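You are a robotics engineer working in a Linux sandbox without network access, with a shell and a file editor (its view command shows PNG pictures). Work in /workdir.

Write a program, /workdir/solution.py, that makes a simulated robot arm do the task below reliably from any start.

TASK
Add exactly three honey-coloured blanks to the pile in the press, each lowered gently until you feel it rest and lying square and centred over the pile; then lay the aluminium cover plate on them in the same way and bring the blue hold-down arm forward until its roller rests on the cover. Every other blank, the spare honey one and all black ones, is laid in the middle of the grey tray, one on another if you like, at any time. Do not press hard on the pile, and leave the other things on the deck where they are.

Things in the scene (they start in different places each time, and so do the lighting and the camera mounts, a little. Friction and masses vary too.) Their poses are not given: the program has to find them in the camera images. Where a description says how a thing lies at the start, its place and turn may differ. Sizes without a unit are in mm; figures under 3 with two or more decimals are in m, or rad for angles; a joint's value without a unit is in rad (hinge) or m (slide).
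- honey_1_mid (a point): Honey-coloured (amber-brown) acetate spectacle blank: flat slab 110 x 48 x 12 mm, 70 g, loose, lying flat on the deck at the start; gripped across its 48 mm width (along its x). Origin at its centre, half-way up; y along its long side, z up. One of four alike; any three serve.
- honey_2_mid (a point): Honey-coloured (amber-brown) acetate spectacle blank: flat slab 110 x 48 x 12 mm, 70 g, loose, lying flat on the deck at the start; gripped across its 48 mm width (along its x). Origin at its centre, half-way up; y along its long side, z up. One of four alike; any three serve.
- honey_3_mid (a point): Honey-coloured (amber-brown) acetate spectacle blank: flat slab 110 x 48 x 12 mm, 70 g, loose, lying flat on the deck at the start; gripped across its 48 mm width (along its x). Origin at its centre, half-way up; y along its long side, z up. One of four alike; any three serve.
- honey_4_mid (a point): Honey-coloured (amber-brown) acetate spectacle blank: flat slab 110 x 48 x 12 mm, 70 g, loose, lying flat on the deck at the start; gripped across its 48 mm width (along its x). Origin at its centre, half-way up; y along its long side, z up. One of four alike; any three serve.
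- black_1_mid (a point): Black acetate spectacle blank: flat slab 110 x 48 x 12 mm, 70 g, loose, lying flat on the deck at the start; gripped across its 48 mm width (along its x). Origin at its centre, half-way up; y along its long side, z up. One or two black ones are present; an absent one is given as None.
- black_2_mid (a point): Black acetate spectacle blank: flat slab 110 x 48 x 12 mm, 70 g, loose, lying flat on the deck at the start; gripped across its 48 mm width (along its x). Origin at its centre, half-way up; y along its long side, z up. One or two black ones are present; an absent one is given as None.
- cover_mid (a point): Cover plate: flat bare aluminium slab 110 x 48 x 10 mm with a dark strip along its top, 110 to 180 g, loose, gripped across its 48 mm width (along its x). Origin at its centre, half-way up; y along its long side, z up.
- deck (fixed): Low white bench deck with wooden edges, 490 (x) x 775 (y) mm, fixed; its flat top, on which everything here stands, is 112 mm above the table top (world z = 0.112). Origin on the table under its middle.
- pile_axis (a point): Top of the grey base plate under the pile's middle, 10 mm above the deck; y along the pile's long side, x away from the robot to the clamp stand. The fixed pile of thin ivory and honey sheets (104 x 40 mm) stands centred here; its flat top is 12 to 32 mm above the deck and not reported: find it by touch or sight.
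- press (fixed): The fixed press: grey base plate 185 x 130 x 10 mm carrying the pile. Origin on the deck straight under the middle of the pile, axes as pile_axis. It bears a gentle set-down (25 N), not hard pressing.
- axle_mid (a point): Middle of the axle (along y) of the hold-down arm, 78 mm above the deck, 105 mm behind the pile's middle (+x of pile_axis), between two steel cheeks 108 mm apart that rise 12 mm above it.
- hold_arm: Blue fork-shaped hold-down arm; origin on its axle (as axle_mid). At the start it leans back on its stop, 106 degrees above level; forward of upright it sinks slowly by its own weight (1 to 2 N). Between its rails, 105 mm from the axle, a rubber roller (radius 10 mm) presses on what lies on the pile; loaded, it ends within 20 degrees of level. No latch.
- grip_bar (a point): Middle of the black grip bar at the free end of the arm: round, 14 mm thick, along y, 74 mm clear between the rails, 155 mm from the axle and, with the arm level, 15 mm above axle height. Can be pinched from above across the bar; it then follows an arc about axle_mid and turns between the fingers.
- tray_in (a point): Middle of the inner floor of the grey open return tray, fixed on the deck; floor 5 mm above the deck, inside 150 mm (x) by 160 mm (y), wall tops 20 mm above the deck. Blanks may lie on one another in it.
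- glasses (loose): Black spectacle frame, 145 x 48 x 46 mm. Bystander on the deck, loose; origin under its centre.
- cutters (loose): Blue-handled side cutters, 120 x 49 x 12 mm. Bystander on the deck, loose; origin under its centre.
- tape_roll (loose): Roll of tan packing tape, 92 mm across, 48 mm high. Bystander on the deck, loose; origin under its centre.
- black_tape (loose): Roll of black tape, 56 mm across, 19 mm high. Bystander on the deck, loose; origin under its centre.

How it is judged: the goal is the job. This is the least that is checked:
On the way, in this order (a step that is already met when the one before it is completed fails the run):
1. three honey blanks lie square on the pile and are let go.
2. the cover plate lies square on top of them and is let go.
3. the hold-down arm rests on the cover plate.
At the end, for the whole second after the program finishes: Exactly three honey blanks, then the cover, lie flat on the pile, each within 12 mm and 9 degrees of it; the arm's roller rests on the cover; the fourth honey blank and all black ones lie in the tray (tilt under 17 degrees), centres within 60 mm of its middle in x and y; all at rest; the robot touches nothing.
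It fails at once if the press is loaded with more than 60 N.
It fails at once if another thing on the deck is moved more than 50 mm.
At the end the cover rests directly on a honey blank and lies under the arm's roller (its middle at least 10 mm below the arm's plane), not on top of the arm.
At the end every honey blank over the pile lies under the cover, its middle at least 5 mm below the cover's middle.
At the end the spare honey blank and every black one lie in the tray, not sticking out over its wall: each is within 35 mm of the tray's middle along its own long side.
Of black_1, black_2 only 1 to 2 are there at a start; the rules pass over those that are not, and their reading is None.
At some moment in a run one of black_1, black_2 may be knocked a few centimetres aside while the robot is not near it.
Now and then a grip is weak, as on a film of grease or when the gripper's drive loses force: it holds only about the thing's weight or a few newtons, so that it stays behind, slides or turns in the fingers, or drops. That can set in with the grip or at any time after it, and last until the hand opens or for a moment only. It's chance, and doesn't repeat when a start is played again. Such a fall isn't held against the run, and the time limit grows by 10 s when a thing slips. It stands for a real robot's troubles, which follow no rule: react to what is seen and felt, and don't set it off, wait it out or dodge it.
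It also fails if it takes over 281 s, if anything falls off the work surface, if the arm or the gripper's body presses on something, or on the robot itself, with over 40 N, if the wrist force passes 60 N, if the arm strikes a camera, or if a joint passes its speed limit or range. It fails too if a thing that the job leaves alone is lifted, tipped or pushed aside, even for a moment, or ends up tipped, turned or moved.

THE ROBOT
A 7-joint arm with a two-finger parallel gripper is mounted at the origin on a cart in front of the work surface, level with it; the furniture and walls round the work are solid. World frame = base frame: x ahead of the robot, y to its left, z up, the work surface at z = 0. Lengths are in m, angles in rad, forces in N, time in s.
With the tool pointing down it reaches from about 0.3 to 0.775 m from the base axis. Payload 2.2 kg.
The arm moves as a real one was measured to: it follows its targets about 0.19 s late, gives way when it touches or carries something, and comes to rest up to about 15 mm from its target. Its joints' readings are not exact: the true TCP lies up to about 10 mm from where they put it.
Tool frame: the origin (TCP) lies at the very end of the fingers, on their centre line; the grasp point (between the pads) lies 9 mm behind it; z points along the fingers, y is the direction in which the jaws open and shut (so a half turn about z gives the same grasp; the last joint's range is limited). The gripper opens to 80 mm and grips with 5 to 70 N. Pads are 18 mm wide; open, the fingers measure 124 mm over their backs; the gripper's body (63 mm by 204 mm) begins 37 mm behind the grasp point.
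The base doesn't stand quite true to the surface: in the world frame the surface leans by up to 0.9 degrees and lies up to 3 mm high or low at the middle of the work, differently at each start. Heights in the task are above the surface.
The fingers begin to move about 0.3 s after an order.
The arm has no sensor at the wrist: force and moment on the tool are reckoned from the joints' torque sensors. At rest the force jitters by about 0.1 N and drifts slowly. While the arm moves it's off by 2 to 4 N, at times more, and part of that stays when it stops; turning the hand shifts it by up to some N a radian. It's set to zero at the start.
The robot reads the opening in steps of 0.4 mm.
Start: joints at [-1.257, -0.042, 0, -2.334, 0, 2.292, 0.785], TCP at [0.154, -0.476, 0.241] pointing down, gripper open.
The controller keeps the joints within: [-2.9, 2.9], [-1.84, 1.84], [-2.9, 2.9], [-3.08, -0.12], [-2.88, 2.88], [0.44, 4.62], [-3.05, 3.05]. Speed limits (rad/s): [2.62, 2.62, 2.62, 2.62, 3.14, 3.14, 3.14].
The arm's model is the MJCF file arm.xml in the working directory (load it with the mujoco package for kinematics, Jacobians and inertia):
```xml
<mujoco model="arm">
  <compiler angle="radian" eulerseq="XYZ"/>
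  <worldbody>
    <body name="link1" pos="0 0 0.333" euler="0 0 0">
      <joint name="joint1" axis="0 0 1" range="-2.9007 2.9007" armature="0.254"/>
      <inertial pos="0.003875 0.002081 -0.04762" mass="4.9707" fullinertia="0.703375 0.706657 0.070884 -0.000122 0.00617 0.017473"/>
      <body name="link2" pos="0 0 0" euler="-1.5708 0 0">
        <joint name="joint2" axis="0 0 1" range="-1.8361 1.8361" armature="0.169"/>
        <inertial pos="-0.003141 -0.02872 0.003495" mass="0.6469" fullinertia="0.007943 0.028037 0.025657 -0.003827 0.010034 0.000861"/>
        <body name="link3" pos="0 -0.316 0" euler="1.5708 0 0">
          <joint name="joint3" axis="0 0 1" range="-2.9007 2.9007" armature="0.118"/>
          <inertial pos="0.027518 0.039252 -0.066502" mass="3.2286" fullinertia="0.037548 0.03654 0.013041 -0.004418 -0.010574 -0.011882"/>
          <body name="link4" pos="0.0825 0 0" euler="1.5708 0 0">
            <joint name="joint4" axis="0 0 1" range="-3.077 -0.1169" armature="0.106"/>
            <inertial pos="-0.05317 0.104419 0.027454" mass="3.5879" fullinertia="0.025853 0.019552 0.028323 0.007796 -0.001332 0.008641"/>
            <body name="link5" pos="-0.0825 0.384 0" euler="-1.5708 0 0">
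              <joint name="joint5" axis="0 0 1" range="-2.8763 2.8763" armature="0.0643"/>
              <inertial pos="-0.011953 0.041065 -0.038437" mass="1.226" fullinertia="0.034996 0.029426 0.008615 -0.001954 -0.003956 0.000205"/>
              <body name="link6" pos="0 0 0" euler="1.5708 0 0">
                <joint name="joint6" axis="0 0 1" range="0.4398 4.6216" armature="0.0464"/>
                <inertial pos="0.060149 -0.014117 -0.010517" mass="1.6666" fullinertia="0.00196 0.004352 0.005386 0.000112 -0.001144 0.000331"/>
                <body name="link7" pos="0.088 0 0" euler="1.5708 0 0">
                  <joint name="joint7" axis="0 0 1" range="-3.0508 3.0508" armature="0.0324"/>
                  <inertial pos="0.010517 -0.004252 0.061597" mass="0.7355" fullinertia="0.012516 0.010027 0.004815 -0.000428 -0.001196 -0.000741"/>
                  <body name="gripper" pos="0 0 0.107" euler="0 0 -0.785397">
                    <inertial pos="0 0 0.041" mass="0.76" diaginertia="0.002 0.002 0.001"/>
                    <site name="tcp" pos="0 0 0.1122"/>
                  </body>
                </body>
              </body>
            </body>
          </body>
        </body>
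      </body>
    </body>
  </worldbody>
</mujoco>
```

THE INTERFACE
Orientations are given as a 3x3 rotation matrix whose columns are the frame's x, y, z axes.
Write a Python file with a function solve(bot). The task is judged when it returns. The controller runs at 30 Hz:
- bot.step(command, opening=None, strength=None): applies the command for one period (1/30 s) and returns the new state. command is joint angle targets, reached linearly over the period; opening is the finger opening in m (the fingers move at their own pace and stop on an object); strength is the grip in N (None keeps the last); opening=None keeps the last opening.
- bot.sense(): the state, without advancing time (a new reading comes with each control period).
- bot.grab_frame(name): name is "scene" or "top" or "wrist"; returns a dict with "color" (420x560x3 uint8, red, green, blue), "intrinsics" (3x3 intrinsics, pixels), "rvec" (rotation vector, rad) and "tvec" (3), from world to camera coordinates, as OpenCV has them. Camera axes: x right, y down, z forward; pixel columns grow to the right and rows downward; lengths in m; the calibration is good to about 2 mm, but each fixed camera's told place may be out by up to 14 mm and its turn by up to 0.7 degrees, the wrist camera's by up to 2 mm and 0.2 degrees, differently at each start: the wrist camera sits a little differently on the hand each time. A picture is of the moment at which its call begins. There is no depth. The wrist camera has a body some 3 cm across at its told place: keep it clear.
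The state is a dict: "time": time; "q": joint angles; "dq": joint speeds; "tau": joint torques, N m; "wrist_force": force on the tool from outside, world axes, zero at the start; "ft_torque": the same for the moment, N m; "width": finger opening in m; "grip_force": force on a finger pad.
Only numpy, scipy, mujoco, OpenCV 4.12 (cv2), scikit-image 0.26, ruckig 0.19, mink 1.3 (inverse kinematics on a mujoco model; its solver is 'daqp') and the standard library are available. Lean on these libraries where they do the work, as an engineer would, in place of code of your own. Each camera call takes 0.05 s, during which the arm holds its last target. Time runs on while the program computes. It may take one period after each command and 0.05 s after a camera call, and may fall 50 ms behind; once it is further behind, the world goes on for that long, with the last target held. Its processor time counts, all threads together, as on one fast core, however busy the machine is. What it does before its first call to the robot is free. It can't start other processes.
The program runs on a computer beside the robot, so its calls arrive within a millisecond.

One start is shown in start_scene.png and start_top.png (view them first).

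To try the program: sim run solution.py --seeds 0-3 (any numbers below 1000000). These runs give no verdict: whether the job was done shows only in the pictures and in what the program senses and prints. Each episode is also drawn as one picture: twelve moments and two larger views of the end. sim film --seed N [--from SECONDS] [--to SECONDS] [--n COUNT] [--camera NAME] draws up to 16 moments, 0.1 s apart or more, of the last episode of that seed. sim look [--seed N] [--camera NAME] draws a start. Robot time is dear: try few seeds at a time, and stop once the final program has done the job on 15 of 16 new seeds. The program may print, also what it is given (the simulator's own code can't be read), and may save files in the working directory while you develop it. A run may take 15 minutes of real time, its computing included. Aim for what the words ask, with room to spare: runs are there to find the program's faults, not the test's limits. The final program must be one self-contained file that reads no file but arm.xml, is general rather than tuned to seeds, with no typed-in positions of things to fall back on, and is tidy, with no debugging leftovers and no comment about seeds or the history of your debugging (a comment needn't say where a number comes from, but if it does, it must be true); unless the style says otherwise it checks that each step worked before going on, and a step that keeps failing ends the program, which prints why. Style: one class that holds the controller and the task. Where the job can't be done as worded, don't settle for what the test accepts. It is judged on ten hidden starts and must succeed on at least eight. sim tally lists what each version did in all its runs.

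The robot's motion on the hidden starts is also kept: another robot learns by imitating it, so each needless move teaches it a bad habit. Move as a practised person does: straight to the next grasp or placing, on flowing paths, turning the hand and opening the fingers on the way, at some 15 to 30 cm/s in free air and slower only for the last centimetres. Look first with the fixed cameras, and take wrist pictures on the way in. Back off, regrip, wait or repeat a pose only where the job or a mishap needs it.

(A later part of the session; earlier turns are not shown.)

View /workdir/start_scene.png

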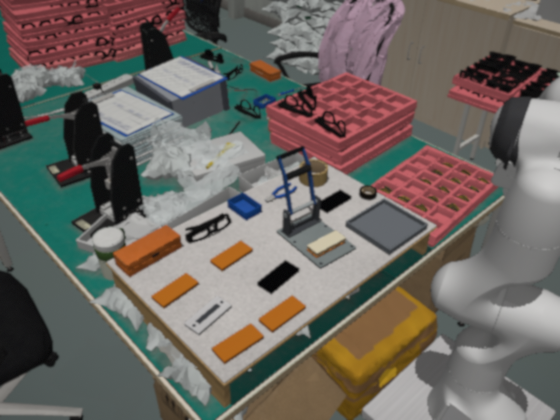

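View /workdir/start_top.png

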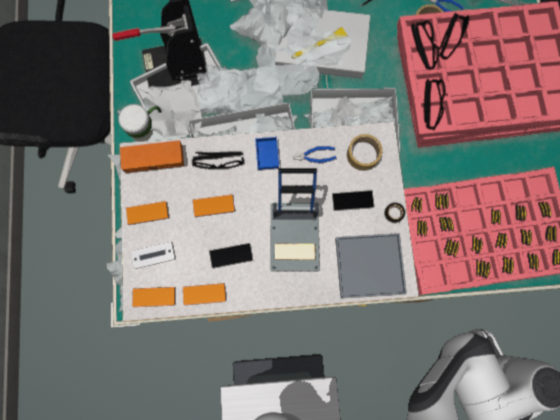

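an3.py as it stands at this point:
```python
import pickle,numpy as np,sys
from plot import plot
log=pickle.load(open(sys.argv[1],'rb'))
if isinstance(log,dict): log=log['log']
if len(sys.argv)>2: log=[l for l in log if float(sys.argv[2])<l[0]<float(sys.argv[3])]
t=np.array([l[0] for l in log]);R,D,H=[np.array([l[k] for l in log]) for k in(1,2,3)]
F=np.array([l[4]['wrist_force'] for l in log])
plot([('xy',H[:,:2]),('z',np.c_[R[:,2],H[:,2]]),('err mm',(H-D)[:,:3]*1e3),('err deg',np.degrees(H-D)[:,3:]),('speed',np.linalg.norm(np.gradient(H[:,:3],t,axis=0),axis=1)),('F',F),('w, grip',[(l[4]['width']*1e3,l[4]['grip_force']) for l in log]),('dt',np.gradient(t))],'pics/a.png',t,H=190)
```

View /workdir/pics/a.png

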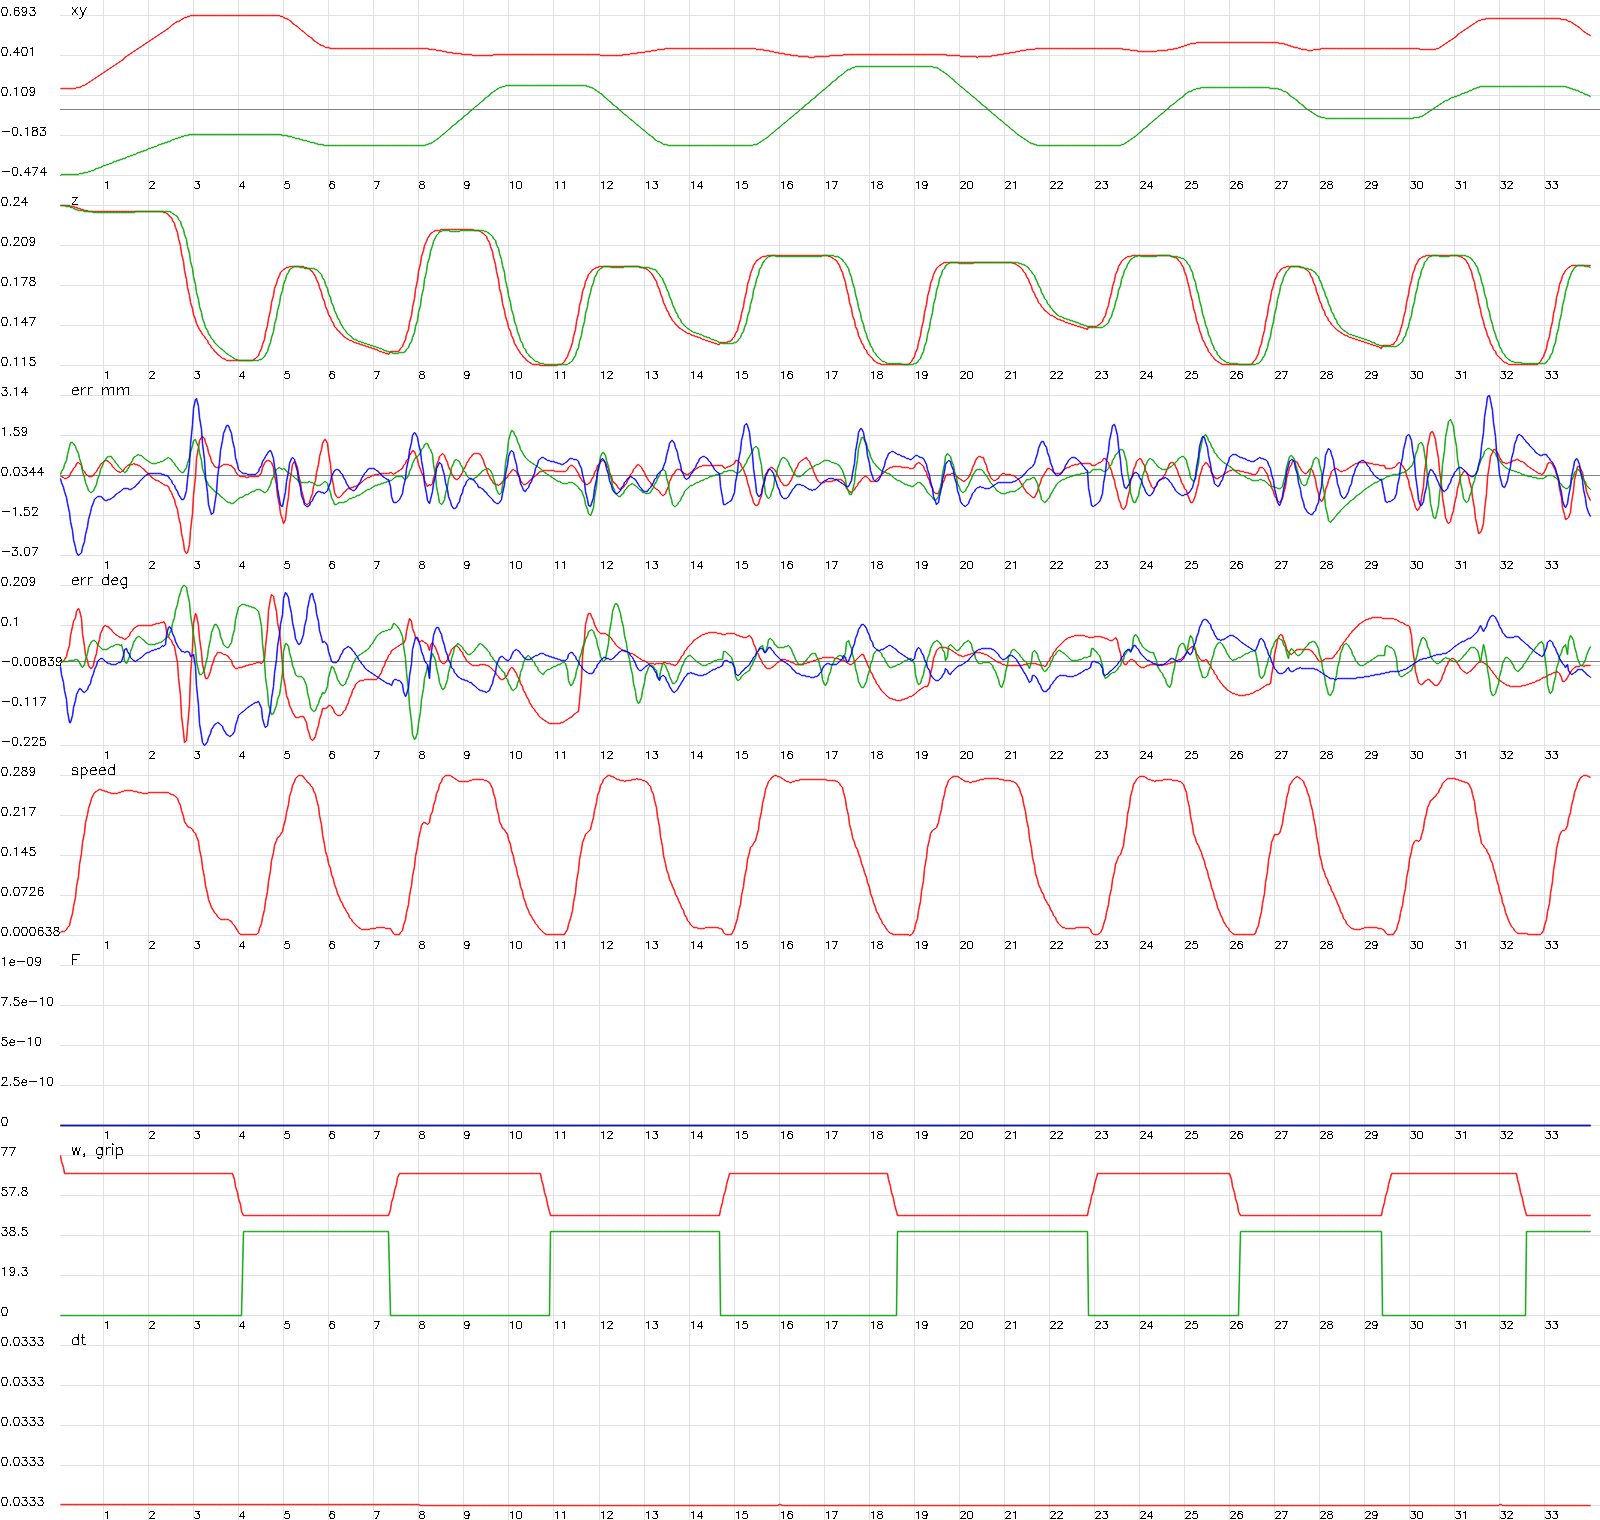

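```bash
cd /workdir; export OMP_NUM_THREADS=1; (python offsim.py 1 5 0.6 >o1 2>&1 & python offsim.py 5 9 1.4 >o2 2>&1 & python offsim.py 9 12 >o3 2>&1; wait); cat o1 o2 o3
cat > mkdev.py <<'E'
# builds dev.py = solution.py + recording
src=open('solution.py').read()
open('dev.py','w').write(src+'''
import pickle,time,os
np.set_printoptions(precision=1,suppress=True,linewidth=170)
U=np.array([1e3,1e3,1e3,57.3,57.3,57.3])
class Rec:
    def __init__(s,b):s.b=b;s.frames=[];s.cmd=[]
    def sense(s):return s.b.sense()
    def step(s,c,o=None,st=None):
        r=s.b.step(c,o,st);s.cmd.append((c,r));return r
    def grab_frame(s,n):
        st=s.b.sense();f=s.b.grab_frame(n);s.frames.append((n,st,f));return f
class Dev(PressLoader):
    def say(s,*a):s.text.append('%.1f '%s.now+' '.join(str(x) for x in a))
    def command(s,pose,stiff=True):
        super().command(pose,stiff); s.log.append((s.now,pose,s.recall(s.now-LAG)[1],s.hand,s.state))
    def fit(s,view,thing,guess,slack,w):
        r=super().fit(view,thing,guess,slack,w)
        s.fits.append((len(s.bot.frames)-1,view.name,thing.kind,guess,r))
        if view.name=='wrist':
            if thing is s.held: s.say('  inhand',thing.kind,r and (compose(invert(view.hand),r.pose)*U,'%.2f'%r.support),thing.in_hand*U)
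            elif thing.place: s.say('  laid',thing.kind,r and (compose(invert(thing.seat),r.pose)*U,'%.2f'%r.support))
            else: s.say('  see',thing.kind,r and (r.pose*U,(r.pose-thing.pose)[:4]*U[:4],'%.2f %.1f'%(r.support,r.floor*1e3)))
        return r
    def choose_grasp(s,slab):
        r=super().choose_grasp(slab);s.say('PICK',slab.kind,slab.pose*U,'side %.2f'%r[0],r[1]*U,r[2]);return r
    def grip(s,w):
        s.say('  err at grip',(s.hand-s.pose)*U);super().grip(w);s.say('  gripped %.1f'%(1e3*s.state['width']),(s.hand-s.pose)*U)
    def ease_off(s,t):
        s.say('  touch',s.felt());super().ease_off(t)
    def lay(s,slab,place):
        f=place.floor;super().lay(slab,place);s.say('LAID',slab.kind,place.kind,slab.felt,'early %.1f'%(1e3*(place.floor-f)))
        s.summary.append('%s%+.1f'%(place.kind[0],1e3*(place.floor-f))+('' if slab.felt else '?'))
    def see_arm_angle(s):
        a=super().see_arm_angle();s.summary.append('arm %.1f want %.1f'%(np.degrees(a),np.degrees(np.arcsin((s.stack_height(s.press)+.01-.078)/.105))));return a
def solve(bot):
    b=Rec(bot);d=Dev(b);d.log=[];d.text=[];d.fits=[];d.summary=[]
    try:d.run()
    finally:
        for n in('top','scene','wrist'):b.grab_frame(n)
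        name='r%d'%(time.time()*1000%1e8);e=np.array([x[3]-x[2] for x in d.log])
        print(name,' '.join(d.summary),'| err',abs(e).max(0)[:3]*1e3)
        print('laid:',*[str((compose(invert(t.seat),t.pose)*U)[[0,1,3]])+('' if t.checked else '?') for t in d.press.stack])
        open('/workdir/data/%s.txt'%name,'w').write('\\n'.join(d.text))
        pickle.dump(dict(log=d.log,frames=b.frames,cmd=b.cmd,fits=d.fits),open('/workdir/data/%s.pkl'%name,'wb'))
''')
E
python mkdev.py; sim run dev.py --seeds 1; cat $(ls -t data/r*.txt|head -1);  python an3.py $(ls -t data/r*.pkl|head -1)
```

View /workdir/pics/a.png

```text
data/s23524682.pkl
   grasp black [0.113 0.326] side 0.10 [0. 0.] 0.068 room 0.011
Done after 56 s.
   err [2.864 3.364 5.16 ] ik 0.0000 v 1.1846107347612955 unchecked 0 presslooks 1 rmin 0.40805586342200956
data/s23526049.pkl
   grasp honey [ 0.256 -0.09 ] side 0.03 [-0.012  0.5  ] 0.068 room 0.013
Done after 50 s.
   err [3.57  3.611 5.072] ik 0.0000 v 1.2747275800331819 unchecked 0 presslooks 1 rmin 0.3754147370842053
data/s23526082.pkl
   grasp honey [ 0.203 -0.105] side -0.25 [-0.024  0.375] 0.068 room 0.011
Done after 58 s.
   err [3.192 3.642 5.261] ik 0.0000 v 1.1425440972986423 unchecked 0 presslooks 1 rmin 0.3819499127408577
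data/s23531679.pkl
   grasp black [0.121 0.349] side 0.26 [ 0.012 -0.125] 0.068 room 0.012
   grasp cover [ 0.145 -0.196] side 0.21 [0. 0.] 0.068 room 0.011
Done after 58 s.
   err [3.409 3.325 5.12 ] ik 0.0000 v 1.0916991342990843 unchecked 0 presslooks 1 rmin 0.2483606408796541
data/s23532764.pkl
   grasp cover [ 0.207 -0.126] side 0.37 [-0.012  0.375] 0.068 room 0.017
47.5 s: the cover slab needs a straighter grip.
Done after 65 s.
   err [ 7.398 41.215 22.058] ik 0.0148 v 5.337119550294318 unchecked 0 presslooks 1 rmin 0.20726903957945245
data/s23533337.pkl
   grasp honey [ 0.161 -0.164] side -3.16 [-0.012 -0.25 ] 0.068 room 0.021
Done after 57 s.
   err [4.205 3.401 3.981] ik 0.0000 v 1.256759923711015 unchecked 0 presslooks 1 rmin 0.4340313527782468
data/s23535345.pkl
   grasp honey [ 0.192 -0.216] side -3.25 [0. 0.] 0.068 room 0.009
   grasp honey [0.165 0.238] side -0.38 [0.    0.125] 0.068 room 0.014
19.1 s: the honey slab needs a straighter grip.
Done after 53 s.
   err [3.889 3.07  6.415] ik 0.0000 v 1.3130248923938956 unchecked 0 presslooks 1 rmin 0.4154905535062602
data/s23539888.pkl
   grasp cover [0.103 0.208] side 0.15 [0. 0.] 0.068 room 0.012
Done after 48 s.
   err [4.314 2.822 4.167] ik 0.0000 v 1.2771835646771788 unchecked 0 presslooks 1 rmin 0.41799398327822346
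data/s23540046.pkl
   grasp honey [ 0.161 -0.175] side -3.07 [0.024 0.   ] 0.068 room 0.009
   grasp honey [0.15  0.317] side 0.19 [0. 0.] 0.068 room 0.009
Done after 49 s.
   err [2.225 2.244 2.77 ] ik 0.0000 v 1.1172107474932447 unchecked 0 presslooks 1 rmin 0.43150037493049803
data/s23540172.pkl
   grasp honey [0.126 0.27 ] side -0.27 [0.    0.125] 0.068 room 0.012
27.1 s: the honey slab needs a straighter grip.
Done after 62 s.
   err [2.539 1.835 4.721] ik 0.0000 v 1.2932770722316915 unchecked 0 presslooks 1 rmin 0.2652426087524326
data/s23542683.pkl
   grasp black [ 0.157 -0.214] side -0.15 [0.024 0.   ] 0.068 room 0.007
   tight route 3.9 0.0007680600413594516 0.007431953885758317 0.06908404180030495
   grasp honey [0.073 0.322] side -0.14 [0. 0.] 0.068 room 0.011
Done after 54 s.
   err [2.294 1.966 3.123] ik 0.0000 v 1.104863604958768 unchecked 0 presslooks 1 rmin 0.4054053876173728
seed 1: ran (62.17 s, 0.28 s of it while the program computed)
  peaks (forces smoothed over 0.04 s; joint_speed as a share of its limit): {'wrist_N': 5.58, 'joint_speed': 0.48}
  printed:
    Done after 61 s.
    r24687769 t+3.1 t+2.4 t-1.1 p+1.6 p-2.3 p+2.2 p-1.2 arm 5.0 want 0.1 | err [7.1 7.7 5.5]
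    laid: [-0.2 -0.7  0.1] [-0.1  1.7  0.1] [0.1 4.2 0.4] [-0.6  0.9  0.4]
seed 1 drawn, picture: /workdir/pics/film_15_1.png
1 run
0.1 PICK honey [ 649.3 -139.   118.     6.3    0.     0. ] side -3.03 [ 0.   0.  -2.5  0.   0.   0. ] 0.068
1.8   see tray (array([ 449.5, -243.9,  109.9,    3.3,    0. ,    0. ]), array([  8. , -25.8,  -2.1,  -0.1]), '0.74 5.0')
2.6   see honey (array([ 663.8, -165.7,  115.4,    6.3,    0. ,    0. ]), array([ 6.5, -0.9, -0.5, -0. ]), '1.00 22.0')
3.1   see honey (array([ 662.7, -168.5,  120.3,    6.2,    0. ,    0. ]), array([-1.1, -2.8,  4.8, -0.1]), '0.93 22.0')
4.0   err at grip [ 0.2 -0.9  0.6 -0.   0.   0. ]
4.6   gripped 47.6 [ 0.1 -0.5 -0.5 -0.  -0.   0. ]
6.0   inhand honey (array([-1.2, -2.5,  3.2, -0. ,  0. ,  1. ]), '1.00') [ 0.  -0.9  1.9  0.  -0.  -0. ]
7.6   touch [-0.5  0.6  3.1]
8.0 LAID honey tray True early 3.1
8.0 PICK black [478.7 157.  118.3   7.2   0.    0. ] side 0.13 [ 0.   0.  -2.5  0.   0.   0. ] 0.068
8.6   laid honey (array([1.7, 0.4, 3. , 0. , 0. , 0. ]), '1.00')
10.8   see black (array([480.9, 160.7, 121. ,   7.3,   0. ,   0. ]), array([2.2, 3.7, 2.7, 0.1]), '1.00 22.0')
11.0   see black (array([481.2, 160.8, 121.4,   7.3,   0. ,   0. ]), array([0.3, 0.1, 0.4, 0. ]), '1.00 22.0')
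11.8   err at grip [ 0.4  0.1  1.9  0.1 -0.1  0. ]
12.3   gripped 47.6 [ 0.3  0.   1.   0.  -0.1  0. ]
14.4   inhand black (array([-1.3,  0.9,  1. ,  0. ,  0. ,  0.1]), '1.00') [-0.  -0.   0.6 -0.   0.  -0. ]
15.8   touch [-2.3  1.3  5.1]
16.1 LAID black tray True early 2.4
16.1 PICK black [629.5 308.2 120.7   6.    0.    0. ] side 0.10 [ 0.   0.  -2.5  0.   0.   0. ] 0.068
16.8   laid black (array([-1. , -0.8,  1. ,  0. ,  0. ,  0. ]), '1.00')
17.6   see press (array([542.1, -27.8, 112.8,   5.2,   0. ,   0. ]), array([-0.8,  0.3, -0.8,  0.5]), '0.77 21.3')
17.8   see press (array([542.2, -28. , 114.3,   5.2,   0. ,   0. ]), array([ 0.1, -0.2,  1.5,  0. ]), '0.72 20.9')
18.0   see press (array([542.7, -29.3, 114.1,   5.2,   0. ,   0. ]), array([ 0.5, -1.3, -0.1, -0. ]), '0.89 21.9')
18.9   see black (array([632.8, 307.6, 120.4,   6.4,   0. ,   0. ]), array([ 3.5,  0.1, -0.2,  0.4]), '1.00 22.0')
19.1   see black (array([633. , 307.9, 120.9,   6.3,   0. ,   0. ]), array([ 0.3,  0.3,  0.5, -0.1]), '1.00 22.0')
19.9   err at grip [ 0.1  1.1  2.8  0.  -0.1  0. ]
20.5   gripped 47.6 [-0.   0.4  0.7 -0.   0.  -0. ]
23.1   inhand black (array([-1.3,  1.3,  1.6,  0. , -0. , -0.6]), '1.00') [-0.  -1.1 -0.3 -0.   0.  -0. ]
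24.9   touch [-0.1  0.3  3.4]
25.2 LAID black tray True early -1.1
25.2 PICK honey [402.5 132.8 120.9   6.2   0.    0. ] side 0.11 [ 0.   0.  -2.5  0.   0.   0. ] 0.068
25.9   laid black (array([-0.3,  1.3,  2. ,  0.1,  0. ,  0. ]), '0.93')
27.2   see honey (array([401.6, 134.8, 122. ,   6. ,   0. ,   0. ]), array([-1. ,  1.9,  1.1, -0.2]), '1.00 22.0')
28.1   err at grip [ 0.1  0.2  1.1 -0.2 -0.1  0. ]
28.6   gripped 47.6 [ 0.1  0.2  0.7 -0.2 -0.1  0. ]
29.9   inhand honey (array([-1.3,  1. ,  1.5,  0. ,  0. , -0.1]), '1.00') [-0.  -0.2  1.4  0.   0.  -0. ]
31.6   touch [-1.1 -0.4  3.3]
32.0 LAID honey press True early 1.6
32.0 PICK honey [531.9 306.7 121.   -6.6   0.    0. ] side -0.12 [ 0.   0.  -2.5  0.   0.   0. ] 0.068
32.7   laid honey (array([-0.2, -0.7,  0.8,  0.1,  0. ,  0. ]), '1.00')
33.8   see honey (array([532.7, 307.3, 121.3,  -6.6,   0. ,   0. ]), array([0.8, 0.6, 0.3, 0. ]), '1.00 22.0')
34.7   err at grip [-0.1  0.6  1.9 -0.1 -0.1  0. ]
35.3   gripped 47.6 [-0.1  0.5  1.5 -0.1 -0.1  0. ]
37.0   inhand honey (array([-1.3,  0.8,  1. ,  0. ,  0. , -0.2]), '0.96') [ 0.  -0.5  0.6  0.   0.  -0. ]
39.0   touch [-0.2 -0.1  3.8]
39.3 LAID honey press True early -2.3
39.3 PICK honey [400.9 299.5 121.2   5.2   0.    0. ] side 0.09 [ 0.   0.  -2.5  0.   0.   0. ] 0.068
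40.1   laid honey (array([-0.1,  1.7,  3.1,  0.1,  0. ,  0. ]), '0.86')
41.2   see honey (array([401.4, 301.2, 122.1,   5.1,   0. ,   0. ]), array([ 0.5,  1.7,  0.9, -0.1]), '1.00 22.0')
42.1   err at grip [ 0.4 -0.5  1.5 -0.2 -0.1  0. ]
42.6   gripped 47.6 [ 0.4 -0.5  1.1 -0.2 -0.1  0. ]
44.4   inhand honey (array([-1.3,  1.8,  1.4,  0.3, -0. ,  0.1]), '0.96') [-0.   0.6  1.   0.   0.  -0. ]
46.0   touch [-1.6 -0.3  3.3]
46.3 LAID honey press True early 2.2
46.3 PICK cover [597.4 161.5 122.1  10.9   0.    0. ] side 0.19 [ 0.   0.  -1.5  0.   0.   0. ] 0.068
47.1   laid honey (array([0.1, 4.2, 0.7, 0.4, 0. , 0. ]), '0.86')
47.6   see cover (array([597. , 161.4, 120.7,  11.1,   0. ,   0. ]), array([-0.4, -0.1, -1.4,  0.2]), '0.91 22.0')
47.9   see cover (array([595.2, 173.5, 119. ,  11. ,   0. ,   0. ]), array([-1.8, 12.1, -1.8, -0.1]), '0.71 22.0')
49.0   err at grip [ 0.   0.2 -0.1 -0.1  0.   0. ]
49.6   gripped 47.6 [-0.1  0.1 -1.1 -0.1  0.   0. ]
51.0   inhand cover (array([-1.4,  1.1,  3.9,  0.4,  0. , -0.6]), '0.79') [-0.  -0.2  1.6  0.  -0.  -0. ]
51.0   inhand cover (array([-1.4,  1.1,  3.7,  0.5,  0. , -0.9]), '0.78') [-0.  -0.2  1.6  0.  -0.  -0. ]
51.0   inhand cover (array([-1.5,  5.8,  3.6,  0.7,  0. , 12.8]), '0.53') [-0.  -0.2  1.6  0.  -0.  -0. ]
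51.0   inhand cover (array([-1.4,  0.5,  3.6,  0.7,  0. , -1.6]), '0.79') [-0.  -0.2  1.6  0.  -0.  -0. ]
51.0   inhand cover (array([-1.3, -3. ,  1.9,  1.2,  0. , 22.1]), '0.62') [-0.  -0.2  1.6  0.  -0.  -0. ]
51.0   inhand cover (array([ -1.4,  -3.4,   1.7,  -1. ,  -0. , -40.7]), '0.46') [-0.  -0.2  1.6  0.  -0.  -0. ]
51.0   inhand cover (array([-1.4, -5.1,  2.9,  0.3,  0. ,  5.9]), '0.76') [-0.  -0.2  1.6  0.  -0.  -0. ]
52.9   touch [-1.7  0.7  3.4]
53.3 LAID cover press True early -1.2
53.9   laid cover (array([-0.6,  0.9,  1.7,  0.4,  0. ,  0. ]), '0.71')
55.7   err at grip [-0.3 -0.   0.4  0.  -0.   0.1]
56.4   gripped 13.3 [-0.1 -0.   0.4  0.  -0.   0.1]
59.1   touch [-2.4  0.4  3.3]
```

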